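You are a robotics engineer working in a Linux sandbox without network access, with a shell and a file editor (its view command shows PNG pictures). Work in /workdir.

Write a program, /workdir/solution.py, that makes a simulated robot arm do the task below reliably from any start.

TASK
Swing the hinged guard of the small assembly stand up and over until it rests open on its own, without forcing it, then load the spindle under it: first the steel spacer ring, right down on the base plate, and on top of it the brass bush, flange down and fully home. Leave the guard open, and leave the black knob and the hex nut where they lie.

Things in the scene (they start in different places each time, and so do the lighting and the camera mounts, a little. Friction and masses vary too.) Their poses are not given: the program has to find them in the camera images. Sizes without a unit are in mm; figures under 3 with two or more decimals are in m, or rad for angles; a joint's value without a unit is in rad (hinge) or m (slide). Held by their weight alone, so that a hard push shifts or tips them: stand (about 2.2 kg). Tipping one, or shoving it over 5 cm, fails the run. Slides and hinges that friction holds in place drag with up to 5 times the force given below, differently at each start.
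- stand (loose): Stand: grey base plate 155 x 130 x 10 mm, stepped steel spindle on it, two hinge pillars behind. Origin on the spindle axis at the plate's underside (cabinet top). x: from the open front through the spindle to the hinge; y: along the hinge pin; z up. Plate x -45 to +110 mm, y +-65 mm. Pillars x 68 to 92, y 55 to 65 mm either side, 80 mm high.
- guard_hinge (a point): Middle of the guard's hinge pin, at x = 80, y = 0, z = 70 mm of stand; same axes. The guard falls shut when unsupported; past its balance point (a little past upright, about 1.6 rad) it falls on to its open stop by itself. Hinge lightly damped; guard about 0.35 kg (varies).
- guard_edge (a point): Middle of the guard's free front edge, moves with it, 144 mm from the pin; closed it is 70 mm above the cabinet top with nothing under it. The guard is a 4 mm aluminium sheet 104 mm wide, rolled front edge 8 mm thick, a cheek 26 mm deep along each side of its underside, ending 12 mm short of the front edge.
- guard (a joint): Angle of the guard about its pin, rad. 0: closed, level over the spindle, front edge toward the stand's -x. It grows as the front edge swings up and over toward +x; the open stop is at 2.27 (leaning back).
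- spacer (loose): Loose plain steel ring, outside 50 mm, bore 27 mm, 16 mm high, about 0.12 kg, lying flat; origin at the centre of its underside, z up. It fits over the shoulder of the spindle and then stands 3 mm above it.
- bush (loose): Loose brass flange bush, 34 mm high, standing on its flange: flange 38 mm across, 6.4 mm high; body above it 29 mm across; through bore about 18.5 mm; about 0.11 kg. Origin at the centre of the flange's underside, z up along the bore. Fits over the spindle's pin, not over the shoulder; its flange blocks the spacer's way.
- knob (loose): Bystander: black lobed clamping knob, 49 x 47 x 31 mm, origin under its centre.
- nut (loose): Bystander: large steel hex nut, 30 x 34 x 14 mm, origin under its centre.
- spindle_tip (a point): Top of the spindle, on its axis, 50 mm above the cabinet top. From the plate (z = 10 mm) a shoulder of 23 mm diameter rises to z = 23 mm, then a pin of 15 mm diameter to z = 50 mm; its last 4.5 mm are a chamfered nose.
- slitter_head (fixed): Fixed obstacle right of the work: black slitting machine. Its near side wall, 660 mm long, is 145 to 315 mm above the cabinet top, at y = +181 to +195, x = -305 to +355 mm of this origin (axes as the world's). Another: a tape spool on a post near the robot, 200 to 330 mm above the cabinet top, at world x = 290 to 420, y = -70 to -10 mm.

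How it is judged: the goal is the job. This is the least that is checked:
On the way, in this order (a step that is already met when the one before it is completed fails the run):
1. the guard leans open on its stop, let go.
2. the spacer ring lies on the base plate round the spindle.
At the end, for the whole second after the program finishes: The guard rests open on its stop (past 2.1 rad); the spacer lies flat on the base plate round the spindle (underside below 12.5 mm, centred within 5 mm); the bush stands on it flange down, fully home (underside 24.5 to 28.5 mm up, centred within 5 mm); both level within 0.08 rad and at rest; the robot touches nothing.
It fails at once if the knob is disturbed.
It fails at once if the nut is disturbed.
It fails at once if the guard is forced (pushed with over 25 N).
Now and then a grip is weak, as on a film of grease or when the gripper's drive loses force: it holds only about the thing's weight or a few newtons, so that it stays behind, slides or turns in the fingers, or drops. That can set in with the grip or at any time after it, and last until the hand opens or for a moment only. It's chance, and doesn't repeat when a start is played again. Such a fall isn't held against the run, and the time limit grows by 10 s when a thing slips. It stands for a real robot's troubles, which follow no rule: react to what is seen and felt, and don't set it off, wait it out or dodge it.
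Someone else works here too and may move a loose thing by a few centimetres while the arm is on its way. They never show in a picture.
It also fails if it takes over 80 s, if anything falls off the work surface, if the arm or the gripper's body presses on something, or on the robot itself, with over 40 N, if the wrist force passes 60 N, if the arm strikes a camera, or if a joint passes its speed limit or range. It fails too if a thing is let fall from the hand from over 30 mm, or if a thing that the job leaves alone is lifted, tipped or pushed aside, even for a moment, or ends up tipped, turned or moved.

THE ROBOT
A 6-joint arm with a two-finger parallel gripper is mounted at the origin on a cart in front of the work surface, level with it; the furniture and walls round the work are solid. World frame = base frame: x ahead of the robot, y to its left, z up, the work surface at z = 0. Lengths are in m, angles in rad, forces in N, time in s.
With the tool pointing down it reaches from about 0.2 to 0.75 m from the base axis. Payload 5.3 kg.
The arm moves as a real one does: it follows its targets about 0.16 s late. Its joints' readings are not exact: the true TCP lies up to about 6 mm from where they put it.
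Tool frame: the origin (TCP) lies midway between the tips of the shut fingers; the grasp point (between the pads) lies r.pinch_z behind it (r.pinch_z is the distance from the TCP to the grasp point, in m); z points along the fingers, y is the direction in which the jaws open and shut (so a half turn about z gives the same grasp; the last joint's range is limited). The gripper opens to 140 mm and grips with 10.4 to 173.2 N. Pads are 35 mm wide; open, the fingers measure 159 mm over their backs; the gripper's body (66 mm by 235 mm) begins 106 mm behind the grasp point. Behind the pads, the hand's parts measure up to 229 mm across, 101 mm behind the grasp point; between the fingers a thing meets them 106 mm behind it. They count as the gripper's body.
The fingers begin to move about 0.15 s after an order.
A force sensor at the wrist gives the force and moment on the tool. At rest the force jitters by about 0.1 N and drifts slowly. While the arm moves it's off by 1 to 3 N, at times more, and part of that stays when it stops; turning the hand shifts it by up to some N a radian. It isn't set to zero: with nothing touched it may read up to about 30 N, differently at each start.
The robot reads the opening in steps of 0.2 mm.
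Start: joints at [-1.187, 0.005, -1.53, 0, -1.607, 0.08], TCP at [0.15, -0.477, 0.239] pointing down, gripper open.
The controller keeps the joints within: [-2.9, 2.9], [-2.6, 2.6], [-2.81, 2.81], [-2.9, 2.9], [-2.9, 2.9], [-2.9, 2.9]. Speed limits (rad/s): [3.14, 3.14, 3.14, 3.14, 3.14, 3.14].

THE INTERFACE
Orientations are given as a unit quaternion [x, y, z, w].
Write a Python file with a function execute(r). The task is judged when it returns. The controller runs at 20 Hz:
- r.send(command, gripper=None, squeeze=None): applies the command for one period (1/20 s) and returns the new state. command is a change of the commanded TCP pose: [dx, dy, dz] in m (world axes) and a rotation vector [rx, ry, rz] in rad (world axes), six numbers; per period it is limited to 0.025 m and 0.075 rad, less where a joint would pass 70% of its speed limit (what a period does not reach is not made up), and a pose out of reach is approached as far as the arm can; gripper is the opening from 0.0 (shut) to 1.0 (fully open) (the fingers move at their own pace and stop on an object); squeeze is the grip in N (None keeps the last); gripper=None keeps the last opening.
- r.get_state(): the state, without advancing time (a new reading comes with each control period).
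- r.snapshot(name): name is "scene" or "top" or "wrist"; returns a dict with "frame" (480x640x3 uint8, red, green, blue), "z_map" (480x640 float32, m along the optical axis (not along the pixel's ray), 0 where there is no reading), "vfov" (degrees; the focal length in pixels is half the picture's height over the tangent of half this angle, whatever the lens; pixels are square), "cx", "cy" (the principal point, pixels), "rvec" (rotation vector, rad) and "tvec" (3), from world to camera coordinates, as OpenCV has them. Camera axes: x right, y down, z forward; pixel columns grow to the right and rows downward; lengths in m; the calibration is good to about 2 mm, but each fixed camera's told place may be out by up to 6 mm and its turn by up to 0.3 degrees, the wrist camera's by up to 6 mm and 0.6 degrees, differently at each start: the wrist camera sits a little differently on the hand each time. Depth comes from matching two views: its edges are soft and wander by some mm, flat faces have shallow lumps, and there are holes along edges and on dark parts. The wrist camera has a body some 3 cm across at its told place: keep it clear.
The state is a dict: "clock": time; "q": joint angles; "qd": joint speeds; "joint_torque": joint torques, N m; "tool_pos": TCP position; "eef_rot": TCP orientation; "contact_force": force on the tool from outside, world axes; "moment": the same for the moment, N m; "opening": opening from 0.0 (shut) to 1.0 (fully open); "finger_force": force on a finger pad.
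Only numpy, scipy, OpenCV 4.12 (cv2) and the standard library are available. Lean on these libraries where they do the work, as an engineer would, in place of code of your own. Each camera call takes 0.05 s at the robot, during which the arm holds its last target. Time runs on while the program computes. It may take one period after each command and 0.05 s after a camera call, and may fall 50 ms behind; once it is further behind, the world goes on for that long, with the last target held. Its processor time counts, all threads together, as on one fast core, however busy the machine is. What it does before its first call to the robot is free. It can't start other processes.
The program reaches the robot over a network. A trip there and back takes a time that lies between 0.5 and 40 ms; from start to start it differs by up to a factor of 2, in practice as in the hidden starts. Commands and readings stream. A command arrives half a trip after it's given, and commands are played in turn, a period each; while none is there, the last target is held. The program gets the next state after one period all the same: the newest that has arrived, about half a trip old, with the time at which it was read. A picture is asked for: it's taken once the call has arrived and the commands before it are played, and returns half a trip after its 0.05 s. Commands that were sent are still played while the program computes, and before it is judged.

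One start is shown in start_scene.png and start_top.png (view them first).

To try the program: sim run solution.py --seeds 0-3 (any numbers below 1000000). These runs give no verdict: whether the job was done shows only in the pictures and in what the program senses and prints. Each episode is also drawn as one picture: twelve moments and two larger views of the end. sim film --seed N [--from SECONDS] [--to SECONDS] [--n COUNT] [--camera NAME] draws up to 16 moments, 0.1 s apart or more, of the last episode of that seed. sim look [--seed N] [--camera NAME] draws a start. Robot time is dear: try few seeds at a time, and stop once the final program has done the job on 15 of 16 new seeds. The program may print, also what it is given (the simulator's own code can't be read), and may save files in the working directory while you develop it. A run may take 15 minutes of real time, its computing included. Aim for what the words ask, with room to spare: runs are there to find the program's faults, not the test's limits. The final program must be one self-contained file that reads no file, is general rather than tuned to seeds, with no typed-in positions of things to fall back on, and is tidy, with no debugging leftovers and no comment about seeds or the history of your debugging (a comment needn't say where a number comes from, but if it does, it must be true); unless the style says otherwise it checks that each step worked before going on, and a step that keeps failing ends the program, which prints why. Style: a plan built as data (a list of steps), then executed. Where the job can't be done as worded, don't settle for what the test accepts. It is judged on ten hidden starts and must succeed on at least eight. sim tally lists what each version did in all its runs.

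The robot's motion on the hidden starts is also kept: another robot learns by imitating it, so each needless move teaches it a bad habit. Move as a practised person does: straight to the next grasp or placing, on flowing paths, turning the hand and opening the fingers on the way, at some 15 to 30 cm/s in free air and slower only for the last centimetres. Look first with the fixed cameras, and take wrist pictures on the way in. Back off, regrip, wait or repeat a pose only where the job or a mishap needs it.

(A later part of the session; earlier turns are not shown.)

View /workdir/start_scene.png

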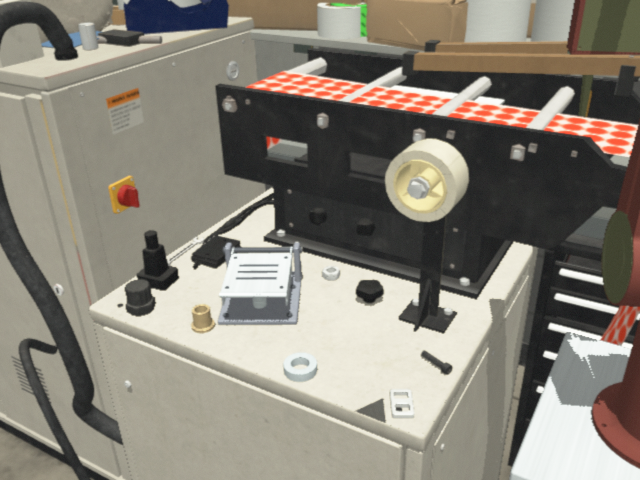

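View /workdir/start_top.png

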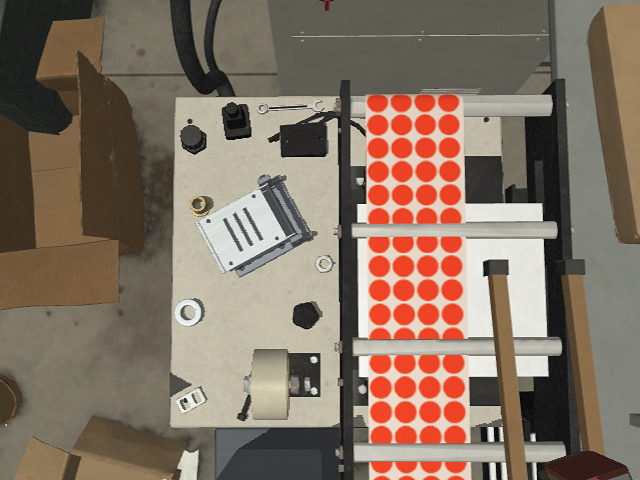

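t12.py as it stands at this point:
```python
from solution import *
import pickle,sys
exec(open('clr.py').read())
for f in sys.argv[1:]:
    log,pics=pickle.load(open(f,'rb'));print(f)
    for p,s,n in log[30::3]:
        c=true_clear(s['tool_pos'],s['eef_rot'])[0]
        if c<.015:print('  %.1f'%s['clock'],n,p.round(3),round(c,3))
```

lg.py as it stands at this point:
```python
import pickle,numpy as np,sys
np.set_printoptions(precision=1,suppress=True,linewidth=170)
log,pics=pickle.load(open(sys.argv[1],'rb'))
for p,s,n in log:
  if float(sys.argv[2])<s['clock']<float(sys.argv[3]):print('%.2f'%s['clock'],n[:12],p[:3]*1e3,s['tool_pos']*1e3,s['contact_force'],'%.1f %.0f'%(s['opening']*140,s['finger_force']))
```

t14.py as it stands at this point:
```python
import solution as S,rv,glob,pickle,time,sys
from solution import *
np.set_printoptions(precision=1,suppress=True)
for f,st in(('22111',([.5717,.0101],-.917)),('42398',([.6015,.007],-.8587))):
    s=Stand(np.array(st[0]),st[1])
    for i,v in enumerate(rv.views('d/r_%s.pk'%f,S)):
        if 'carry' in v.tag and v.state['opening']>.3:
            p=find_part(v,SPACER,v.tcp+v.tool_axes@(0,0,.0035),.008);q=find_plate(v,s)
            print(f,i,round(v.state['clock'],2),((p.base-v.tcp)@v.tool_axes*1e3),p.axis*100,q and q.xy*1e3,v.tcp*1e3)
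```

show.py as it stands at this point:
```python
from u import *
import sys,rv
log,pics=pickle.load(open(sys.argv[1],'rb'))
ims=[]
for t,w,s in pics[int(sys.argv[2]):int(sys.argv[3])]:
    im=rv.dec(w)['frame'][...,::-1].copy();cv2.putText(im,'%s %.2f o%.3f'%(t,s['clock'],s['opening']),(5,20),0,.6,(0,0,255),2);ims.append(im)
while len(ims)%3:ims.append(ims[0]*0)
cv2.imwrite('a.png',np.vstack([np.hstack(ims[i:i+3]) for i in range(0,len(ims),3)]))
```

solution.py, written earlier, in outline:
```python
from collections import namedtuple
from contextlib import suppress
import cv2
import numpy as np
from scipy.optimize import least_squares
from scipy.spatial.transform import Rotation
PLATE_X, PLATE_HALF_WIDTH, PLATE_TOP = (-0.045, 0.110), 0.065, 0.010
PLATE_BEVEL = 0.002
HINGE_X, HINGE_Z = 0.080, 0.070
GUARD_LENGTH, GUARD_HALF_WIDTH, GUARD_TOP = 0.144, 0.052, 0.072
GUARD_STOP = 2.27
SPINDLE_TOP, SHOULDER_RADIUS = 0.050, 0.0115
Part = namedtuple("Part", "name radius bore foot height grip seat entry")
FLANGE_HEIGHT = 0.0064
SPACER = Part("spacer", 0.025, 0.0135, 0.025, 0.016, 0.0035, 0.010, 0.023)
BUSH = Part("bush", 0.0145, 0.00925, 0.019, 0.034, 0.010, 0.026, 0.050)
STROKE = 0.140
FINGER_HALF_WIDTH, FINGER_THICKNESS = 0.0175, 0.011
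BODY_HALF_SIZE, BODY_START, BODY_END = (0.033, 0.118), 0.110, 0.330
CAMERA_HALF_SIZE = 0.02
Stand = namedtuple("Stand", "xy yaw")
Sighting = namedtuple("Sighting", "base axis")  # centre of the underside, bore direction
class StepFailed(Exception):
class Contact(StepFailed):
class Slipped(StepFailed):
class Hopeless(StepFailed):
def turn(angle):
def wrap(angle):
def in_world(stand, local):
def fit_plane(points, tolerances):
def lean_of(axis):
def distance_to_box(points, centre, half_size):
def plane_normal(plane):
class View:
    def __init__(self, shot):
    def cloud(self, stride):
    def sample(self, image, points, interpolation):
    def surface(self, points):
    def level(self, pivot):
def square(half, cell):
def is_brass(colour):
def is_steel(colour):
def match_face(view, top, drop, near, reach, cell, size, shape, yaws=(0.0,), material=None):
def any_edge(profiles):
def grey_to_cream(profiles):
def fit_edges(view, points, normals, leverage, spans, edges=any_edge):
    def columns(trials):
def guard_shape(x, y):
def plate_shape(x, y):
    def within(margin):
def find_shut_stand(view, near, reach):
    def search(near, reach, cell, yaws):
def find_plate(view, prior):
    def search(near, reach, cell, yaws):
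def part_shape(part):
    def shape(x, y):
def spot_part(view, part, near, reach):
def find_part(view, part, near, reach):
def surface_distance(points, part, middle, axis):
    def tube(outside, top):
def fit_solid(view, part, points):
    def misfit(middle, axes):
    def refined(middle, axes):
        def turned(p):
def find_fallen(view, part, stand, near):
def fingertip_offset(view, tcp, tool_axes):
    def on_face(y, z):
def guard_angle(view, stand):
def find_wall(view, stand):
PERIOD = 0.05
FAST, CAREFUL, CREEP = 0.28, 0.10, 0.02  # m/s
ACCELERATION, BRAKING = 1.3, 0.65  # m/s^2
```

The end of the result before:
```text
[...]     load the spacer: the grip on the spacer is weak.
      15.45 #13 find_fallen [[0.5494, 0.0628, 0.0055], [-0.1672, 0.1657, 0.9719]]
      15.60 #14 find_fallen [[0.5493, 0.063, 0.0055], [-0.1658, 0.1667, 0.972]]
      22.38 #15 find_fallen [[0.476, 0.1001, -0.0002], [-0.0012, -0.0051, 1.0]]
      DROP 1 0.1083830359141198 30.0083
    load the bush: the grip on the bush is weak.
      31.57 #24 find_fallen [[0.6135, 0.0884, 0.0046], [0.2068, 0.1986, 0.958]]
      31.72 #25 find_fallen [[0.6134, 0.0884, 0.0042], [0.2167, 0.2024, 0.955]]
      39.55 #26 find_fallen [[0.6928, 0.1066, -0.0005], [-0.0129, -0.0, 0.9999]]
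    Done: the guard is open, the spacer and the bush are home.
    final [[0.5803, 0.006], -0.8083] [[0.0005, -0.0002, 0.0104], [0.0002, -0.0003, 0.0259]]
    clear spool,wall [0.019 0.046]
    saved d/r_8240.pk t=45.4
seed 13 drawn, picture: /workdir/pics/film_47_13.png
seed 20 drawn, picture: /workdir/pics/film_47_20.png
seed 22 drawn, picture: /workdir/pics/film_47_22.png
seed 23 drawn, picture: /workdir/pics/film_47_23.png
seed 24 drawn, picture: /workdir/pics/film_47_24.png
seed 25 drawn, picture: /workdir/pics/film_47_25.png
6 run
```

```bash
cd /workdir; python3 t12.py d/r_43503.pk; python3 lg.py d/r_135355.pk 50.8 55.2; cat > t14.py <<'E'
import solution as S,rv,glob,pickle,time,sys
from solution import *
np.set_printoptions(precision=1,suppress=True)
s=Stand(np.array([.5865,.0148]),-1.0)
for i,v in enumerate(rv.views('d/r_135355.pk',S)):
    if 'carry' in v.tag and v.state['opening']<.3:
        p=find_part(v,BUSH,v.tcp+v.tool_axes@(0,0,.01),.008);q=find_plate(v,s)
        print(i,round(v.state['clock'],2),p and ((p.base-v.tcp)@v.tool_axes*1e3,p.axis*100),q and (q.xy*1e3,q.yaw),v.tcp*1e3)
E
python3 t14.py; python3 show.py d/r_135355.pk 26 32
```

View /workdir/a.png

```text
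d/r_43503.pk
  26.8 stand_up [0.494 0.089 0.049 2.294 0.134] 0.008
  26.9 stand_up [0.493 0.088 0.048 2.292 0.277] 0.014
  30.7 travel [0.489 0.087 0.1   2.27  0.035] 0.005
  30.8 travel [0.489 0.114 0.102 2.156 0.023] 0.007
50.88 carry [559.9  53.3  74.5] [544.6  69.1  73.1] [-23.7   2.3  -2.1] 28.2 30
50.93 carry [566.3  45.7  73.9] [549.2  63.8  73.2] [-25.    3.6  -2.4] 28.2 30
50.98 carry [572.6  38.1  73.3] [554.2  58.1  73. ] [-24.1   4.6  -2.4] 28.2 30
51.03 carry [577.9  31.8  72.8] [559.7  51.8  72.7] [-25.6   6.3  -1. ] 28.2 30
51.08 carry [582.1  26.7  72.4] [565.5  45.2  72.3] [-23.5   4.4  -2.5] 28.2 30
51.13 carry [585.3  22.8  72.1] [571.   38.8  71.9] [-24.2   3.2  -2.9] 28.2 30
51.18 carry [587.5  20.3  71.9] [575.8  33.   71.4] [-22.3   3.1  -3.1] 28.2 30
51.23 carry [589.2  18.2  68.6] [579.8  28.   71. ] [-23.2   3.5  -1.4] 28.2 30
51.28 carry [590.1  17.1  65.4] [582.9  23.8  70. ] [-22.8   2.8  -1.5] 28.2 30
51.33 carry [590.6  16.5  63.7] [584.6  20.3  68.1] [-22.7   3.1  -2.8] 28.2 30
51.38 carry [590.6  16.5  63.6] [585.   17.5  65.7] [-23.3   3.2  -3.4] 28.2 30
51.43 settle [590.6  16.5  63.6] [584.8  15.5  63.3] [-23.3   3.6  -3.2] 28.2 30
51.48 settle [590.6  16.5  63.6] [584.7  14.3  61.8] [-24.8   3.9  -2.8] 28.2 30
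51.53 settle [590.6  16.5  63.6] [585.6  13.5  60.8] [-23.9   4.1  -2.8] 28.2 30
51.58 settle [590.6  16.5  63.6] [586.5  13.1  60.4] [-23.9   3.9  -2.5] 28.2 30
51.63 settle [590.6  16.5  63.6] [587.2  12.8  60.2] [-24.2   4.2  -2.5] 28.2 30
51.68 settle [590.6  16.5  63.6] [587.7  12.4  60.1] [-24.3   4.2  -2.8] 28.2 30
51.73 settle [590.6  16.5  63.6] [588.1  12.   60.1] [-23.9   3.9  -2.3] 28.2 30
51.78 settle [590.6  16.5  63.6] [588.3  11.8  60.1] [-24.    3.9  -2.3] 28.2 30
51.88 carry [590.3  17.3  61.3] [588.6  11.8  60. ] [-24.9   3.8  -2.3] 28.2 30
51.93 carry [590.3  17.5  60.7] [589.   11.8  59.9] [-24.7   3.6  -2.7] 28.2 30
51.98 settle [590.3  17.5  60.7] [589.7  11.9  59.6] [-24.4   3.9  -2.7] 28.2 30
52.03 settle [590.3  17.5  60.7] [590.4  11.9  59.4] [-23.8   3.7  -2.6] 28.2 30
52.08 settle [590.3  17.5  60.7] [590.7  11.9  59.2] [-24.1   3.8  -2.1] 28.2 30
52.13 settle [590.3  17.5  60.7] [590.9  12.   59.1] [-24.3   3.8  -2. ] 28.2 30
52.18 settle [590.3  17.5  60.7] [591.1  12.   59.1] [-24.5   3.9  -2. ] 28.2 30
52.23 settle [590.3  17.5  60.7] [591.2  12.   59.1] [-24.4   4.   -2.1] 28.2 30
52.28 settle [590.3  17.5  60.7] [591.2  12.   59.1] [-24.4   4.   -2.2] 28.2 30
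52.33 settle [590.3  17.5  60.7] [591.2  12.   59.1] [-24.3   4.   -2.3] 28.2 30
52.38 lower [590.3  17.5  61.7] [591.1  12.   58.9] [-24.2   3.8  -2.4] 28.2 30
52.43 lower [590.3  17.5  60.2] [590.7  11.9  58.6] [-24.3   4.   -2. ] 28.2 30
52.48 lower [590.3  17.5  58.7] [590.3  11.9  58.2] [-23.9   4.1  -1.9] 28.2 30
52.53 lower [590.3  17.5  57.2] [589.7  11.9  57.7] [-25.3   4.2  -2. ] 28.2 30
52.58 lower [590.3  17.5  55.7] [589.6  11.8  56.6] [-24.    4.3  -2.1] 28.2 30
52.63 lower [590.3  17.5  54.2] [589.5  11.8  55.2] [-24.3   4.7   0.8] 28.2 30
52.68 lower [590.3  17.5  52.7] [589.8  12.   54.1] [-24.6  10.1   4.4] 28.2 30
52.73 recover_part [589.8  12.   55.5] [590.2  12.2  53.2] [-24.2  14.6   7.5] 28.2 30
52.78 recover_part [589.8  12.   55.5] [590.3  12.1  52.7] [-23.3  10.6   4.7] 28.2 30
52.83 recover_part [589.8  12.   55.5] [590.1  12.   52.4] [-23.3  11.    4.6] 28.2 30
52.88 recover_part [589.8  12.   55.5] [590.   11.6  52.3] [-23.3  10.5   5.3] 28.2 30
52.93 carry [589.8  12.   58.7] [590.   11.4  52.3] [-23.5  10.8   5.3] 28.2 30
52.98 carry [589.8  12.   64.7] [590.   11.3  52.3] [-23.7  11.2   5.4] 28.2 30
53.03 carry [589.8  12.   69. ] [590.   11.2  52.3] [-23.9  11.3   5.4] 28.2 30
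53.08 carry [589.8  12.   71.7] [589.5  11.1  52.5] [-21.4   9.3  -0.4] 28.2 30
53.18 carry [589.7  12.8  71.3] [586.7  10.4  55.1] [-22.5   5.1  -2.4] 28.2 30
53.23 carry [589.6  14.1  67.6] [585.8   9.8  56.9] [-24.8   3.8  -1.7] 28.2 30
53.28 carry [589.5  15.   64.8] [585.7   9.7  58.2] [-24.3   4.3  -1.6] 28.2 30
53.33 carry [589.5  15.4  63.6] [585.8   9.7  58.5] [-24.3   4.3  -2.7] 28.2 30
53.38 settle [589.5  15.4  63.6] [585.9   9.7  58.6] [-24.    4.3  -2.6] 28.2 30
53.43 settle [589.5  15.4  63.6] [585.9   9.7  58.7] [-24.    4.   -2.6] 28.2 30
53.48 settle [589.5  15.4  63.6] [586.    9.7  59. ] [-23.9   4.1  -2.5] 28.2 30
53.53 settle [589.5  15.4  63.6] [586.1   9.7  59.3] [-24.    3.9  -2.7] 28.2 30
53.58 settle [589.5  15.4  63.6] [586.2   9.7  59.7] [-24.    4.2  -2.3] 28.2 30
53.63 settle [589.5  15.4  63.6] [586.8   9.8  60. ] [-23.8   3.6  -2.8] 28.2 30
53.68 settle [589.5  15.4  63.6] [587.4   9.8  60.2] [-24.1   3.9  -2.6] 28.2 30
53.73 settle [589.5  15.4  63.6] [587.8   9.9  60.4] [-24.4   4.3  -2.7] 28.2 30
53.84 carry [589.5  15.2  61.2] [588.3   9.9  60.7] [-24.7   3.9  -2.6] 28.2 30
53.89 carry [589.4  15.1  60.7] [588.8  10.   60.6] [-24.8   3.7  -2.7] 28.2 30
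53.94 settle [589.4  15.1  60.7] [589.6  10.   60.7] [-24.4   3.8  -2.8] 28.2 30
53.99 settle [589.4  15.1  60.7] [590.   10.1  60.4] [-24.1   4.1  -2.9] 28.2 30
54.04 settle [589.4  15.1  60.7] [589.9  10.1  59.9] [-24.4   4.4  -2.7] 28.2 30
54.09 settle [589.4  15.1  60.7] [589.6  10.   59.5] [-24.1   4.2  -2.8] 28.2 30
54.14 settle [589.4  15.1  60.7] [589.3  10.   59.2] [-24.    4.2  -3.1] 28.2 30
54.19 settle [589.4  15.1  60.7] [589.1  10.   58.9] [-24.1   4.3  -2.7] 28.2 30
54.24 settle [589.4  15.1  60.7] [588.9  10.   58.7] [-24.    4.4  -3. ] 28.2 30
54.29 settle [589.4  15.1  60.7] [588.7  10.   58.5] [-24.1   4.3  -2.8] 28.2 30
54.34 lower [589.4  15.1  61.7] [588.7  10.   58.4] [-24.2   4.3  -2.9] 28.2 30
54.39 lower [589.4  15.1  60.2] [588.6  10.   58.4] [-24.1   4.4  -2.5] 28.2 30
54.44 lower [589.4  15.1  58.7] [588.6  10.   58.4] [-24.1   4.4  -2.7] 28.2 30
54.49 lower [589.4  15.1  57.2] [588.5  10.   58.2] [-23.9   4.7  -2.9] 28.2 30
54.54 lower [589.4  15.1  55.7] [588.6  10.   57.6] [-24.    4.6  -2.7] 28.2 30
54.59 lower [589.4  15.1  54.2] [588.8  10.   56.9] [-24.4   4.1  -3. ] 28.2 30
54.64 lower [589.4  15.1  52.7] [588.9  10.   56.1] [-24.5   3.8  -1.4] 28.2 30
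54.69 lower [589.4  15.1  51.2] [589.1  10.   54.8] [-24.4   4.6  -0.8] 28.2 30
54.74 lower [589.4  15.1  48.7] [589.3  10.2  53.4] [-24.2   9.1   3.8] 28.2 30
54.79 lower [589.4  15.1  46.2] [589.8  10.4  52.1] [-23.6  12.2   7.5] 28.2 30
54.84 recover_part [589.8  10.4  53.4] [590.2  10.5  50.4] [-23.1  11.4   4.9] 28.2 30
54.89 recover_part [589.8  10.4  53.4] [589.5  10.4  49. ] [-25.7   7.4  -4.1] 28.2 30
54.94 recover_part [589.8  10.4  53.4] [589.5  10.3  48.9] [-24.5  10.3  -3.1] 28.2 30
54.99 recover_part [589.8  10.4  53.4] [589.5   9.9  48.9] [-24.8   8.9  -2.9] 28.2 30
55.04 put_down [589.8  10.4  56.6] [589.5   9.7  48.8] [-25.1   9.5  -2.9] 28.2 30
55.09 put_down [589.8  10.4  63.1] [589.5   9.5  48.9] [-24.9   9.7  -3. ] 28.2 30
55.14 put_down [589.8  10.4  70.6] [588.9   9.4  49. ] [-22.8   9.8  -3.9] 28.2 30
55.19 put_down [589.8  10.4  78.1] [587.5   9.3  50.4] [-21.6   9.4  -4.8] 28.2 30
20 34.27 (array([ 0.6, -0. , 10.7]), array([ -0.5,   0.2, 100. ])) None [530.7  89.8  75.7]
27 50.83 (array([4.2, 0.1, 7.6]), array([ -0.7,   0.2, 100. ])) None [529.4  83.4  73. ]
28 51.83 (array([4.5, 0.1, 7.7]), array([  0.6,  -0.1, 100. ])) (array([588.2,  21.2]), np.float64(-1.0399413288050763)) [588.3  11.8  61.4]
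29 53.13 (array([4.8, 0.1, 7.6]), array([  0.9,  -1.3, 100. ])) (array([587.5,  18.9]), np.float64(-1.026632486786491)) [589.5  11.1  53.8]
30 53.79 (array([4.3, 0.2, 7.7]), array([  0.1,   0.1, 100. ])) (array([587.3,  18.7]), np.float64(-1.025175061099397)) [587.9   9.9  61.8]
37 65.12 (array([ 2.5,  0.4, 12. ]), array([ -1.3,  -0.2, 100. ])) None [534.   80.2  78.9]
38 65.67 (array([ 2.7,  0.5, 12.1]), array([ -0.7,  -0.6, 100. ])) (array([586.5,  14.9]), np.float64(-1.004106687573845)) [585.6  19.2  75.9]
```

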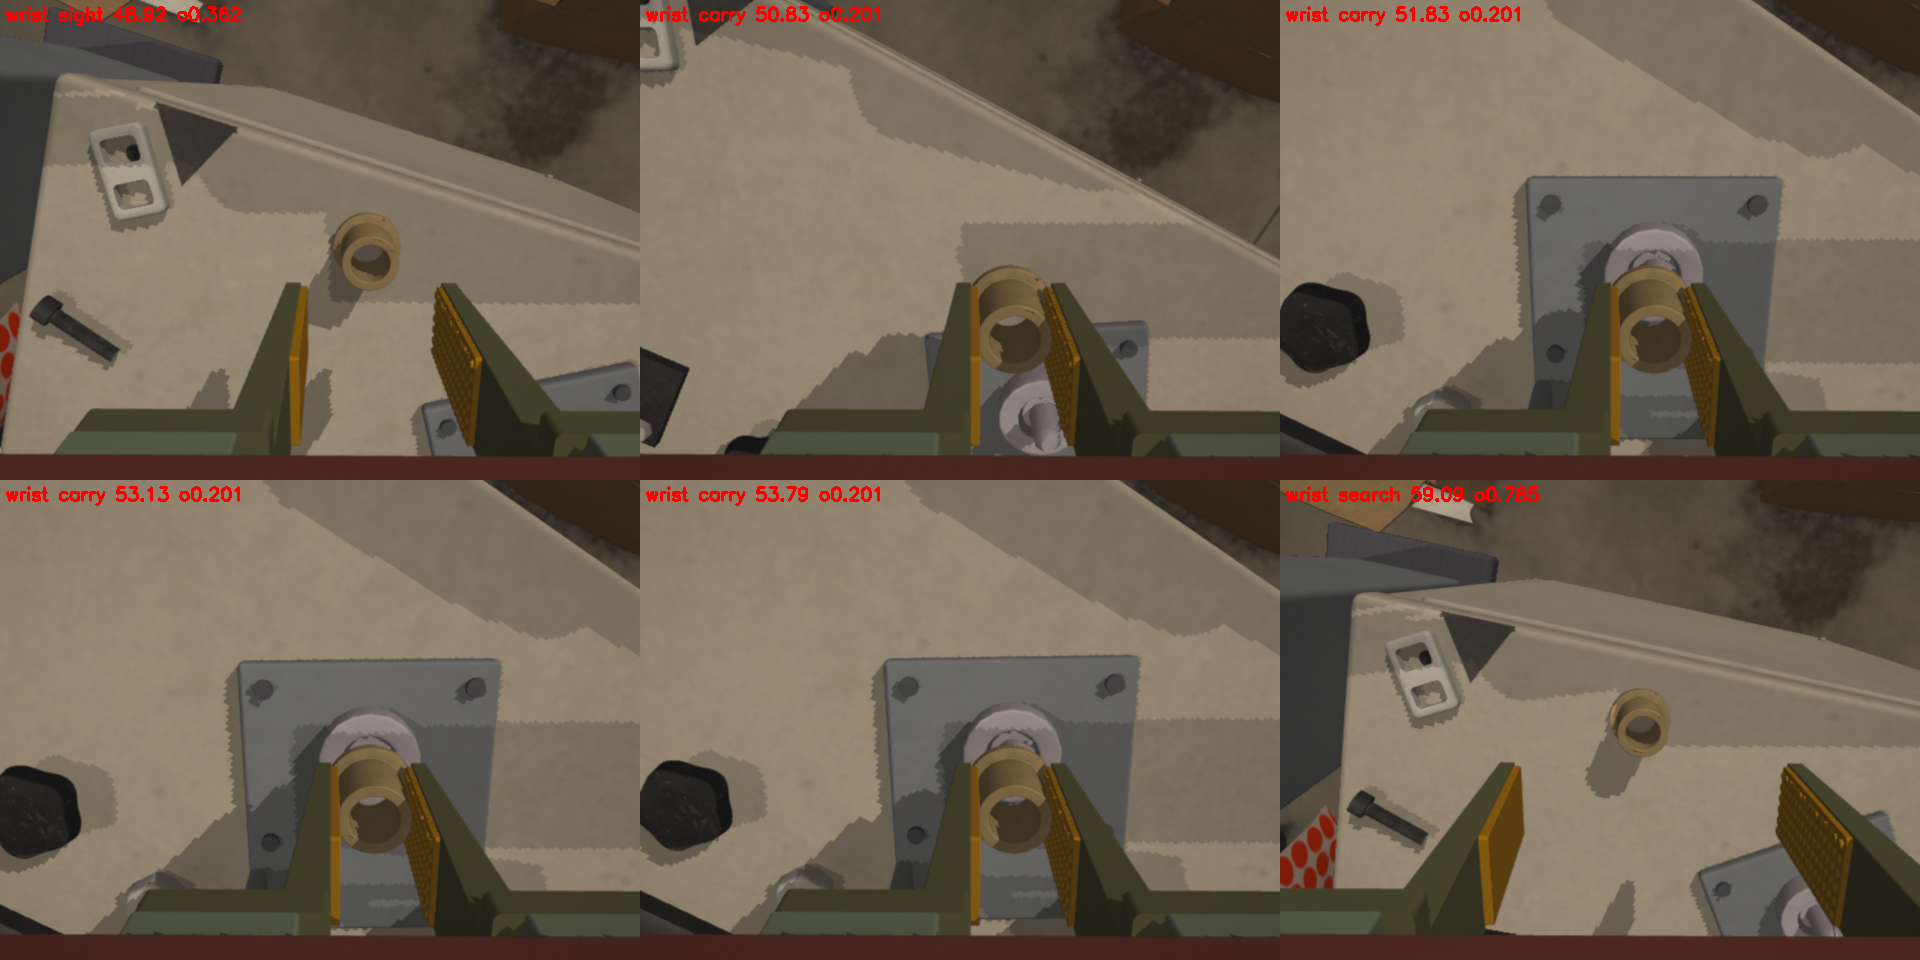

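```bash
cd /workdir && wc -l solution.py && sed -n 1,600p solution.py
```

```bash
cd /workdir && sed -n 600,1200p solution.py
```

```bash
cd /workdir && cat dev.py; cat drop.py; cat ed.py; sim tally | tail -30
```

```text
1195 solution.py
"""Open the guard of the assembly stand, then load the spacer and the bush on its spindle.

The top camera finds things roughly; the wrist camera, calibrated on the robot's own
fingertips, finds them exactly on the way in. Lengths are in m, angles in rad, forces in N.
A hand pose is (x, y, z, yaw, tilt), with z measured from the cabinet top.
"""
from collections import namedtuple
from contextlib import suppress

import cv2
import numpy as np
from scipy.optimize import least_squares
from scipy.spatial.transform import Rotation

cv2.setNumThreads(1)

# Stand, in its own frame.
PLATE_X, PLATE_HALF_WIDTH, PLATE_TOP = (-0.045, 0.110), 0.065, 0.010
PLATE_BEVEL = 0.002
HINGE_X, HINGE_Z = 0.080, 0.070
GUARD_LENGTH, GUARD_HALF_WIDTH, GUARD_TOP = 0.144, 0.052, 0.072
GUARD_STOP = 2.27
SPINDLE_TOP, SHOULDER_RADIUS = 0.050, 0.0115

# Parts. radius: where gripped; foot: widest radius; grip: fingertips above the underside;
# seat: height of the underside when home; entry: that height where the close fit begins.
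Part = namedtuple("Part", "name radius bore foot height grip seat entry")
FLANGE_HEIGHT = 0.0064
SPACER = Part("spacer", 0.025, 0.0135, 0.025, 0.016, 0.0035, 0.010, 0.023)
BUSH = Part("bush", 0.0145, 0.00925, 0.019, 0.034, 0.010, 0.026, 0.050)

# Hand.
STROKE = 0.140
FINGER_HALF_WIDTH, FINGER_THICKNESS = 0.0175, 0.011
BODY_HALF_SIZE, BODY_START, BODY_END = (0.033, 0.118), 0.110, 0.330
CAMERA_HALF_SIZE = 0.02

Stand = namedtuple("Stand", "xy yaw")
Sighting = namedtuple("Sighting", "base axis")  # centre of the underside, bore direction


class StepFailed(Exception):
    """A step did not have its intended effect."""


class Contact(StepFailed):
    """The hand met something; it has stopped."""


class Slipped(StepFailed):
    """A part moved in the fingers or left them."""


class Hopeless(StepFailed):
    """Trying again would not help."""


def turn(angle):
    c, s = np.cos(angle), np.sin(angle)
    return np.array([[c, -s], [s, c]])


def wrap(angle):
    return (angle + np.pi) % (2 * np.pi) - np.pi


def in_world(stand, local):
    """World coordinates of one or many points given in the stand's frame."""
    local = np.array(local, float)
    local[..., :2] = stand.xy + local[..., :2] @ turn(stand.yaw).T
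    return local


def fit_plane(points, tolerances):
    """Trimmed least squares for z = a x + b y + c, starting level at the median height."""
    design = np.c_[points[:, :2], np.ones(len(points))]
    plane = np.array([0.0, 0.0, np.median(points[:, 2])])
    for tolerance in tolerances:
        near = np.abs(design @ plane - points[:, 2]) < tolerance
        if near.sum() >= 10:
            plane = np.linalg.lstsq(design[near], points[near, 2], rcond=None)[0]
    return plane


def lean_of(axis):
    return np.arccos(np.clip(axis[2], -1, 1))


def distance_to_box(points, centre, half_size):
    return np.linalg.norm(np.maximum(np.abs(points - centre) - half_size, 0), axis=1)


def plane_normal(plane):
    normal = np.array([-plane[0], -plane[1], 1.0])
    return normal / np.linalg.norm(normal)


# ---------------------------------------------------------------- vision

class View:
    """A picture with depth, and the pose of the camera that took it."""

    def __init__(self, shot):
        self.colour, self.depth = shot["frame"], shot["z_map"]
        self.focal = self.depth.shape[0] / 2 / np.tan(np.radians(shot["vfov"]) / 2)
        self.centre = np.array([shot["cx"], shot["cy"]])
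        self.axes = Rotation.from_rotvec(np.array(shot["rvec"])).as_matrix().T
        self.eye = -self.axes @ shot["tvec"]

    def cloud(self, stride):
        depth = self.depth[::stride, ::stride]
        rows, cols = np.nonzero(depth)
        rays = np.c_[(np.c_[cols, rows] * stride - self.centre) / self.focal, np.ones(len(rows))]
        return (rays * depth[rows, cols, None]) @ self.axes.T + self.eye

    def sample(self, image, points, interpolation):
        """Image values where a 2-D array of points appears, and the points' own depths."""
        local = (points - self.eye) @ self.axes
        pixels = (local[..., :2] / local[..., 2:] * self.focal + self.centre).astype(np.float32)
        return cv2.remap(image, pixels, None, interpolation), local[..., 2]

    def surface(self, points):
        """What is really seen along the ray through each point (NaN without a reading)."""
        seen, own = self.sample(self.depth, points, cv2.INTER_NEAREST)
        ratio = np.where(seen > 0, seen / own, np.nan)
        return self.eye + (points - self.eye) * ratio[..., None]

    def level(self, pivot):
        """Turn about the pivot and shift so the cabinet top is z = 0; returns where it was."""
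        points = self.cloud(10)
        points = points[np.abs(points[:, 2]) < 0.02]
        if len(points) < 100:
            raise StepFailed("the cabinet top is not in view")
        plane = fit_plane(points - (*pivot[:2], 0), (0.006, 0.004, 0.003, 0.003))
        fix = Rotation.from_rotvec(np.cross(plane_normal(plane), (0, 0, 1))).as_matrix()
        self.axes = fix @ self.axes
        self.eye = fix @ (self.eye - pivot) + pivot - (0, 0, plane[2])
        return plane[2]


def square(half, cell):
    steps = np.arange(-round(half / cell), round(half / cell) + 1) * cell
    return np.meshgrid(steps, steps, indexing="ij")


def is_brass(colour):
    red, blue = colour[..., 0].astype(float), colour[..., 2].astype(float)
    return red - blue > 0.17 * (red + blue) + 2


def is_steel(colour):
    return ~is_brass(colour) & (colour.max(-1) > 62)


def match_face(view, top, drop, near, reach, cell, size, shape, yaws=(0.0,), material=None):
    """Search the depth image for a level face at height `top` that stands `drop` proud.

    shape(x, y) gives the masks of the face and of the lower ground round it, within `size`
    of its origin. Returns the score (1 is perfect), position and yaw of the best match.
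    """
    x, y = square(reach + size, cell)
    middle = top - drop / 2
    grid = np.dstack([x + near[0], y + near[1], np.full_like(x, middle)])
    above = view.surface(grid)[..., 2] - middle
    field = np.clip(above / (drop / 2), -1, 1)
    if material:
        field[~material(view.sample(view.colour, grid, cv2.INTER_LINEAR)[0])] = -1
    field[np.isnan(above) | (above > 0.75 * drop + 0.004)] = 0  # hidden: says nothing
    field = field.astype(np.float32)
    x, y = square(size, cell)
    best = (-np.inf, None, None)
    for yaw in yaws:
        c, s = np.cos(yaw), np.sin(yaw)
        face, ground = shape(c * x + s * y, c * y - s * x)
        kernel = (face / face.sum() - ground / ground.sum()) / 2
        scores = cv2.matchTemplate(field, kernel.astype(np.float32), cv2.TM_CCORR)
        index = np.array(np.unravel_index(scores.argmax(), scores.shape))
        if scores.max() > best[0]:
            best = (float(scores.max()), near + (index - (scores.shape[0] - 1) / 2) * cell, yaw)
    return best


def any_edge(profiles):
    change = np.linalg.norm(profiles[:, 2:] - profiles[:, :-2], axis=2)
    return change / (cv2.dilate(change, np.ones((1, 15), np.uint8)) + 1.5)


def grey_to_cream(profiles):
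    """Edges from the grey plate out to the cream cabinet top; shadows hardly change the hue."""
    warmth = (profiles[..., 0] - profiles[..., 2]) / (profiles[..., 0] + profiles[..., 2] + 10)
    change = cv2.blur(np.maximum(warmth[:, 2:] - warmth[:, :-2], 0), (3, 1))
    return any_edge(profiles) * change / (change.max(1, keepdims=True) + 0.006)


def fit_edges(view, points, normals, leverage, spans, edges=any_edge):
    """Slide a model's outline on to the colour edges of the picture.

    leverage[i, k] is how far parameter k moves outline point i along its normal. Parameters
    are searched over their spans, then refined by least squares; those of span 0 (sizes, which
    bevels make uncertain) are only refined. Returns them and each point's support (0 to 1).
    """
    pitch, count = 0.0002, 30
    offsets = np.arange(-count - 1, count + 2) * pitch
    lines = points[:, None] + offsets[None, :, None] * normals[:, None]
    profiles = view.sample(view.colour, lines, cv2.INTER_LINEAR)[0].astype(np.float32)
    strength = edges(cv2.GaussianBlur(profiles, (7, 1), 1.2))
    strength[~(view.surface(points[None])[0, :, 2] < points[:, 2] + 0.012)] = 0  # hidden or unseen
    rows = np.arange(len(points))

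    def columns(trials):
        return np.clip(np.rint(trials @ leverage.T / pitch).astype(int) + count, 0, 2 * count)

    grid = np.meshgrid(*[np.linspace(-span, span, 15 if span else 1) for span in spans])
    trials = np.stack(grid, -1).reshape(-1, len(spans))
    best = trials[cv2.blur(strength, (3, 1))[rows, columns(trials)].sum(1).argmax()]
    damping = np.diag([1e-6 if span else 0.5 for span in spans])
    for window in (6, 4, 3):
        nearby = np.abs(np.arange(2 * count + 1) - columns(best)[:, None]) <= window
        peaks = (strength * nearby).argmax(1)
        support = strength[rows, peaks] * nearby[rows, peaks]
        weighted = leverage.T * support ** 2
        best = np.linalg.solve(weighted @ leverage + damping, weighted @ (peaks - count) * pitch)
    return best, support


def guard_shape(x, y):
    y = np.abs(y)
    front = HINGE_X - GUARD_LENGTH - 0.004
    sheet = (x > front) & (x < HINGE_X - 0.02) & (y < GUARD_HALF_WIDTH)
    pillars = (np.abs(x - HINGE_X) < 0.012) & (y > 0.050) & (y < PLATE_HALF_WIDTH)
    border = (x > front - 0.02) & (x < HINGE_X - 0.02) & (y < GUARD_HALF_WIDTH + 0.02)
    return sheet | pillars, border & ~sheet


def plate_shape(x, y):
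    def within(margin):
        return (x > PLATE_X[0] - margin) & (x < 0.03) & (np.abs(y) < PLATE_HALF_WIDTH + margin)
    return within(0) & ~within(-0.012), within(0.010) & ~within(0)


def find_shut_stand(view, near, reach):
    """Rough pose of the stand, from its shut guard as the top camera sees it."""
    def search(near, reach, cell, yaws):
        return match_face(view, GUARD_TOP, 0.04, near, reach, cell, 0.115, guard_shape, yaws)
    _, xy, yaw = search(near, reach, 0.006, np.radians(np.arange(-180, 180, 10)))
    score, xy, yaw = search(xy, 0.02, 0.002, yaw + np.radians(np.arange(-8, 9, 2)))
    return Stand(xy, yaw) if score > 0.55 else None


def find_plate(view, prior):
    """Exact pose of the stand, from the front of its base plate in a wrist picture."""
    def search(near, reach, cell, yaws):
        return match_face(view, PLATE_TOP, 0.008, near, reach, cell, 0.095, plate_shape, yaws)
    _, xy, yaw = search(prior.xy, 0.06, 0.004, prior.yaw + np.radians(np.arange(-24, 25, 4)))
    score, xy, yaw = search(xy, 0.009, 0.0015, yaw + np.radians(np.arange(-3, 3.1, 1.5)))
    if score < 0.5:
        return None
    front_face_seen = ((view.eye[:2] - xy) @ turn(yaw))[0] < PLATE_X[0]
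    outline = [(PLATE_X[0], y, PLATE_BEVEL if front_face_seen else PLATE_TOP - PLATE_BEVEL, -1, 0)
               for y in np.linspace(-0.06, 0.06, 50)]
    outline += [(x, side * PLATE_HALF_WIDTH, PLATE_TOP - PLATE_BEVEL, 0, side)
                for x in np.linspace(PLATE_X[0] + 0.005, 0.05, 36) for side in (-1, 1)]
    outline = np.array(outline)
    front = outline[:, 3] != 0
    arms, normals = outline[:, :2] @ turn(yaw).T, outline[:, 3:] @ turn(yaw).T
    leverage = np.c_[normals, arms[:, 0] * normals[:, 1] - arms[:, 1] * normals[:, 0], ~front]
    fix, support = fit_edges(view, np.c_[xy + arms, outline[:, 2]], np.c_[normals, np.zeros(len(normals))],
                             leverage, (0.004, 0.003, 0.03, 0), grey_to_cream)
    if support[front].sum() < 6 or support[~front].sum() < 3:
        return None
    return Stand(xy + fix[:2], yaw + fix[2])


def part_shape(part):
    def shape(x, y):
        r = np.hypot(x, y)
        return ((r > part.bore + 0.001) & (r < part.radius - 0.001),
                (r < part.bore - 0.003) | ((r > part.radius + 0.003) & (r < part.radius + 0.009)))
    return shape


def spot_part(view, part, near, reach):
    """Rough position of a part on the cabinet top, as the top camera sees it."""
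    score, xy, _ = match_face(view, 0.85 * part.height, 0.85 * part.height, near, reach, 0.002,
                              part.radius + 0.01, part_shape(part),
                              material=is_brass if part is BUSH else is_steel)
    return xy if score > 0.3 else None


def find_part(view, part, near, reach):
    """Exact pose of an upright part in a wrist picture; `near` is its expected underside."""
    underside = near[2]
    score, xy, _ = match_face(view, underside + part.height, 0.012, near[:2], reach, 0.0015,
                              part.radius + 0.01, part_shape(part))
    if score < 0.45:
        return None
    angles = np.linspace(0, 2 * np.pi, 60, endpoint=False)
    spokes = np.c_[np.cos(angles), np.sin(angles), 0 * angles]
    top = np.r_[xy, underside + part.height]
    radii = part.bore + (part.radius - part.bore) * np.linspace(0.1, 0.9, 9)
    for _ in range(2):
        face = view.surface(top + radii[:, None, None] * spokes) - top
        heights = np.where(np.abs(face[..., 2]) < 0.012, face[..., 2], -1)
        face = face[heights.argsort(0)[-4:], np.arange(len(spokes))].reshape(-1, 3)  # not the soft edges
        face = face[np.abs(face[:, 2]) < 0.012]
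        if len(face) < 40:
            return None
        plane = fit_plane(face, (0.008, 0.004, 0.002, 0.0015))
        top = top + (view.eye - top) * plane[2] / (view.eye - top)[2]
        axis = plane_normal(plane)
        spokes = spokes - np.outer(spokes @ axis, axis)
        spokes /= np.linalg.norm(spokes, axis=1, keepdims=True)
        points, normals = top + np.r_[part.bore * spokes, part.radius * spokes], np.r_[spokes, spokes]
        leverage = np.c_[normals[:, :2], np.repeat(np.eye(2), len(spokes), axis=0)]
        top[:2] += fit_edges(view, points, normals, leverage, (0.003, 0.003, 0, 0))[0][:2]
    return Sighting(top - part.height * axis, axis)


def surface_distance(points, part, middle, axis):
    """Signed distance of points from the surface of a part."""
    height = (points - middle) @ axis
    radius = np.linalg.norm(points - middle - np.outer(height, axis), axis=1)
    height = height + part.height / 2

    def tube(outside, top):
        gaps = np.array([np.maximum(part.bore - radius, radius - outside), np.maximum(-height, height - top)])
        return np.linalg.norm(np.maximum(gaps, 0), axis=0) + np.minimum(gaps.max(0), 0)

    return np.minimum(tube(part.radius, part.height), tube(part.foot, FLANGE_HEIGHT))


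def fit_solid(view, part, points):
    """Fit a part, lying any way up, to depth points; returns the misfit (0 is perfect) and pose."""
    angles = np.linspace(0, 2 * np.pi, 24, endpoint=False)
    spokes, up = np.c_[np.cos(angles), np.sin(angles), 0 * angles], np.array([0, 0, part.height / 2])
    faces = [(part.radius * spokes + level * up, spokes, part.height / 3) for level in (-0.67, 0, 0.67)]
    faces += [((part.bore + outside) / 2 * spokes + end * up, 0 * spokes + (0, 0, end), outside - part.bore)
              for end, outside in ((1, part.radius), (-1, part.foot))]
    skin, normals = np.vstack([face[0] for face in faces]), np.vstack([face[1] for face in faces])
    areas = np.repeat([face[2] for face in faces], len(spokes))
    core = np.vstack([0.85 * skin, 0.9 * (part.foot * spokes - up)])

    def misfit(middle, axes):
        distances = surface_distance(points, part, middle, axes[:, 2])
        inner = middle + core @ axes.T
        seen_through = view.surface(inner[None])[0, :, 2] < inner[:, 2] - 0.004
        return np.mean(np.minimum(np.abs(distances) / 0.004, 1)) + np.mean(seen_through)

    def refined(middle, axes):
        def turned(p):
            return axes @ cv2.Rodrigues(np.array([p[3], p[4], 0]) / part.radius)[0]
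        p = least_squares(lambda p: surface_distance(points, part, middle + p[:3], turned(p)[:, 2]),
                          np.full(5, 0.0003), loss="soft_l1", f_scale=0.001, x_scale=0.002, max_nfev=25).x
        return middle + p[:3], turned(p)

    centroid, starts = points.mean(0), []
    for lean in (0, 0.4, 0.8, 1.3, 1.7, 2.3, np.pi):
        for bearing in angles[::2] if 0 < lean < np.pi else [0]:
            axes = Rotation.from_euler("ZY", (bearing, lean)).as_matrix()
            shown = areas * np.maximum(normals @ axes.T @ (view.eye - centroid), 0)
            starts.append((centroid - axes @ np.average(skin, 0, shown), axes))
    fits = [refined(*start) for start in sorted(starts, key=lambda start: misfit(*start))[:8]]
    middle, axes = min(fits, key=lambda fit: misfit(*fit))
    middle, axes = min([(middle, axes), refined(middle, axes * (1, -1, -1))], key=lambda fit: misfit(*fit))
    axis = -axes[:, 2] if part is SPACER and axes[2, 2] < 0 else axes[:, 2]
    return misfit(middle, axes), Sighting(middle - axis * part.height / 2, axis)


def find_fallen(view, part, stand, near):
    """Pose of a part that may lie anywhere in a wrist picture, any way up; None if unseen."""
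    points = view.cloud(3)
    x, y = ((points[:, :2] - stand.xy) @ turn(stand.yaw)).T
    on_plate = (x > PLATE_X[0] - 0.003) & (np.abs(y) < PLATE_HALF_WIDTH + 0.003)
    proud = (points[:, 2] > 0.004 + PLATE_TOP * on_plate) & (points[:, 2] < 0.085) & ~(on_plate & (x > 0.06))
    if part is SPACER:
        proud &= np.hypot(x, y) > SHOULDER_RADIUS + 0.001
    points = points[proud & (np.abs(points[:, :2] - near).max(1) < 0.25)]
    if not len(points):
        return None
    points = points[is_brass(view.sample(view.colour, points[None], cv2.INTER_LINEAR)[0][0]) == (part is BUSH)]
    cells = tuple(((points[:, :2] - near + 0.25) / 0.003).astype(int).T)
    occupied = np.zeros((168, 168), np.uint8)
    occupied[cells] = 1
    labels = cv2.connectedComponents(occupied)[1][cells]
    blobs = [points[labels == label] for label in np.unique(labels)]
    blobs = [blob for blob in blobs if len(blob) > 60 and 0.02 < np.ptp(blob[:, :2], axis=0).max() < 0.09]
    for blob in sorted(blobs, key=lambda blob: np.linalg.norm(blob[:, :2].mean(0) - near))[:3]:
        misfit, seen = fit_solid(view, part, blob[::max(1, len(blob) // 250)])
        if misfit < 0.33 and seen.base[2] > -0.004:
            return seen
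    return None


def fingertip_offset(view, tcp, tool_axes):
    """Where the shut fingertips appear in a wrist picture, relative to the TCP, in tool axes."""
    local = (view.cloud(3) - tcp) @ tool_axes
    x, y, z = local.T
    face = local[(np.abs(x - FINGER_HALF_WIDTH) < 0.010) & (np.abs(y) < 0.022) & (z > -0.06) & (z < -0.015)]
    if len(face) < 40:
        raise StepFailed("the fingers are not in the wrist picture")
    front, middle = np.median(face[:, 0]), np.mean(np.percentile(face[:, 1], (5, 95)))

    def on_face(y, z):
        y, z = np.broadcast_arrays(y, z)
        return tcp + np.stack([np.full(y.shape, front), y, z], -1) @ tool_axes.T

    pad_edges = on_face(middle + np.array([[-0.003], [0.003]]), np.linspace(-0.045, -0.015, 20)).reshape(-1, 3)
    middle += fit_edges(view, pad_edges, np.tile(tool_axes[:, 1], (40, 1)), np.ones((40, 1)), (0.002,))[0][0]
    z = np.arange(-0.020, 0.014, 0.00025)
    strips = on_face(middle + np.array([-0.007, -0.006, -0.005, 0.005, 0.006, 0.007])[:, None], z)
    colour = view.sample(view.colour, strips, cv2.INTER_LINEAR)[0].astype(float)
    change = np.linalg.norm(colour - np.median(colour[:, :30], axis=1, keepdims=True), axis=2)
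    ends = []
    for row in change:
        onset = np.argmax(row > 10)
        ends.append(z[np.argmax(row > max(10, row[onset:onset + 12].max() / 2))])
    return np.array([front - FINGER_HALF_WIDTH, middle, np.median(ends)])


def guard_angle(view, stand):
    """Hinge angle of the guard, from the slope of its sheet if enough is seen; None if unseen."""
    points = view.cloud(2)
    along, across = ((points[:, :2] - stand.xy) @ turn(stand.yaw)).T
    ahead, up = HINGE_X - along, points[:, 2] - HINGE_Z
    radius, angle = np.hypot(ahead, up), np.arctan2(up, ahead)
    sheet = (np.abs(across) < 0.04) & (radius > 0.035) & (radius < 0.08) & (angle > -0.2) & (angle < 2.7)
    if sheet.sum() < 40:
        return None
    rough = np.median(angle[sheet])
    flat = np.c_[radius * np.cos(angle - rough), across, radius * np.sin(angle - rough)]
    flat = flat[distance_to_box(flat, (0.07, 0, 0), (0.042, 0.04, 0.006)) == 0]
    if len(flat) < 200 or np.ptp(flat[:, 0]) < 0.025:
        return rough + 0.002 / np.median(radius[sheet])
    return rough + fit_plane(flat, (0.004, 0.002, 0.002))[0]


def find_wall(view, stand):
    """World y of the slitter's side wall behind the stand."""
    x, y, z = view.cloud(3).T
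    wall = (np.abs(x - stand.xy[0]) < 0.12) & (np.abs(y - stand.xy[1]) < 0.3) & (z > 0.15) & (z < 0.31)
    if wall.sum() < 40:
        raise StepFailed("the slitter's wall is not in the scene picture")
    return float(np.median(y[wall]))


# ---------------------------------------------------------------- motion

PERIOD = 0.05
FAST, CAREFUL, CREEP = 0.28, 0.10, 0.02  # m/s
ACCELERATION, BRAKING = 1.3, 0.65  # m/s^2
POSE_SCALE = np.array([1, 1, 1, 0.21, 0.21])  # a radian of turn counts as this much travel
LONGEST_STEP = 0.024  # the controller cuts longer commands short
TOUCH_FORCE, BUMP_FORCE, PULL_FORCE = 4.0, 14.0, 35.0


def orientation(pose):
    """Tool axes of a pose. A positive tilt leans the hand's body to the wrist camera's side."""
    return Rotation.from_euler("ZYX", [pose[3], pose[4], np.pi])


def extent(scaled):
    return max(np.linalg.norm(scaled[:3]), np.linalg.norm(scaled[3:]))


class Arm:
    """Streams smooth moves to the robot and takes calibrated wrist pictures."""

    def __init__(self, robot):
        self.robot = robot
        self.state = robot.get_state()
        self.sent_position = np.array(self.state["tool_pos"])
        self.sent_turn = Rotation.from_quat(self.state["eef_rot"])
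        axes = self.sent_turn.as_matrix()
        self.pose = np.r_[self.sent_position, np.arctan2(axes[1, 0], axes[0, 0]), 0.0]
        self.velocity = np.zeros(5)
        self.floor = 0.0  # height of the cabinet top according to the joint readings
        self.gripper, self.squeeze = None, None
        self.watch = None  # called after each period of a move; may raise
        self.tare()
        view = View(robot.snapshot("wrist"))
        self.mount = axes.T @ view.axes, axes.T @ (view.eye - self.sent_position)
        self.mount_error = None  # measured in the first picture, for which the fingers must be shut

    @property
    def position(self):
        return self.state["tool_pos"] - np.array([0, 0, self.floor])

    @property
    def force(self):
        return self.state["contact_force"] - self.force_zero

    @property
    def gap(self):
        return self.state["opening"] * STROKE

    def at_height(self, z):
        return np.r_[self.pose[:2], z, self.pose[3:]]

    def tare(self):
        self.force_zero = np.array(self.state["contact_force"])

    def set_gap(self, gap, squeeze=None):
        self.gripper, self.squeeze = gap / STROKE, squeeze

    def tick(self, limit=None):
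        step, rotation = self.pose[:3] + (0, 0, self.floor) - self.sent_position, orientation(self.pose)
        step *= LONGEST_STEP / max(np.linalg.norm(step), LONGEST_STEP)
        command = np.r_[step, (rotation * self.sent_turn.inv()).as_rotvec()]
        self.state = self.robot.send(command, self.gripper, self.squeeze)
        self.sent_position, self.sent_turn = self.sent_position + step, rotation
        if limit and np.linalg.norm(self.force) > limit:
            self.pose[:3], self.velocity[:] = self.position, 0
            raise Contact("the hand met something with %.0f N" % np.linalg.norm(self.force))

    def hold(self, periods, limit=None):
        self.velocity[:] = 0
        for _ in range(periods):
            self.tick(limit)

    def brake(self):
        while extent(self.velocity) > 1e-6:
            self.velocity *= max(0.0, 1 - ACCELERATION * PERIOD / extent(self.velocity))
            self.pose = self.pose + self.velocity * PERIOD / POSE_SCALE
            self.tick()

    def settle(self, tolerance, axes=slice(0, 3), limit=None):
        """Let the lagging arm catch up with its target."""
        for _ in range(8):
            if np.linalg.norm((self.position - self.pose[:3])[axes]) < tolerance:
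                return
            self.hold(1, limit)

    def move(self, goal, speed=FAST, blend=0.0, arrive=0.0, limit=BUMP_FORCE):
        """Head for a pose; with a blend, return that far from it, moving at the arrival speed."""
        while True:
            gap = (goal - self.pose) * POSE_SCALE
            distance = extent(gap)
            if distance <= max(blend, 5e-5):
                return
            ramp = np.sqrt(arrive ** 2 + 2 * BRAKING * (distance - blend) + (BRAKING * PERIOD / 2) ** 2)
            pace = min(speed, max(ramp - BRAKING * PERIOD / 2, CREEP), distance / PERIOD)
            change = gap / distance * pace - self.velocity
            self.velocity += change * min(1.0, ACCELERATION * PERIOD / max(extent(change), 1e-9))
            self.pose = self.pose + self.velocity * PERIOD / POSE_SCALE
            self.tick(limit)
            if speed > CAREFUL:  # the sensor's offset wanders as the hand travels and turns
                self.force_zero += 0.1 * self.force
            if self.watch:
                self.watch()

    def catch_up(self):
        """Come to rest, and make up whatever the controller cut off near a joint's limits."""
        for _ in range(8):
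            self.hold(1)
            if np.abs(self.state["qd"]).max() < 0.04:
                break
        turned = Rotation.from_quat(self.state["eef_rot"])
        missed = self.state["tool_pos"] - self.sent_position
        if np.linalg.norm(missed) > 0.005 or (turned * self.sent_turn.inv()).magnitude() > 0.03:
            goal, axes = self.pose.copy(), turned.as_matrix()
            self.pose[:3] += missed
            self.pose[3:] = np.arctan2(axes[1, 0], axes[0, 0]), -np.arcsin(axes[2, 0])
            self.sent_position, self.sent_turn = self.sent_position + missed, turned
            self.move(goal, CAREFUL)

    def touch_down(self, goal, speed=CREEP):
        """Lower the hand until it feels support from below or reaches the goal."""
        self.velocity[:] = 0
        lagging = 0
        while self.force[2] < TOUCH_FORCE and self.position[2] > goal[2] + 0.0005 and lagging < 6:
            gap = goal - self.pose
            distance = np.linalg.norm(gap[:3])
            self.pose = self.pose + gap * speed * PERIOD / max(distance, speed * PERIOD)
            lagging += distance < 1e-6
            self.tick(PULL_FORCE)
            if self.watch:
                self.watch()
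        self.pose[2] = max(self.pose[2], self.position[2] - 0.0005)

    def grip(self, force):
        """Shut the fingers; returns once they have stopped."""
        self.set_gap(0, force)
        for period in range(24):
            before = self.gap
            self.hold(1)
            if abs(before - self.gap) < 0.0005 and (self.state["finger_force"] > force / 2 or period > 8):
                return

    def let_go(self, gap):
        """Open the fingers; returns once they have left what they held."""
        free = min(self.gap + 0.003, gap - 0.002)
        self.set_gap(gap)
        for _ in range(24):
            if self.gap > free:
                break
            self.hold(1)
        self.tare()

    def look(self):
        """A wrist picture; its tcp and tool_axes say where the hand was when it was taken."""
```

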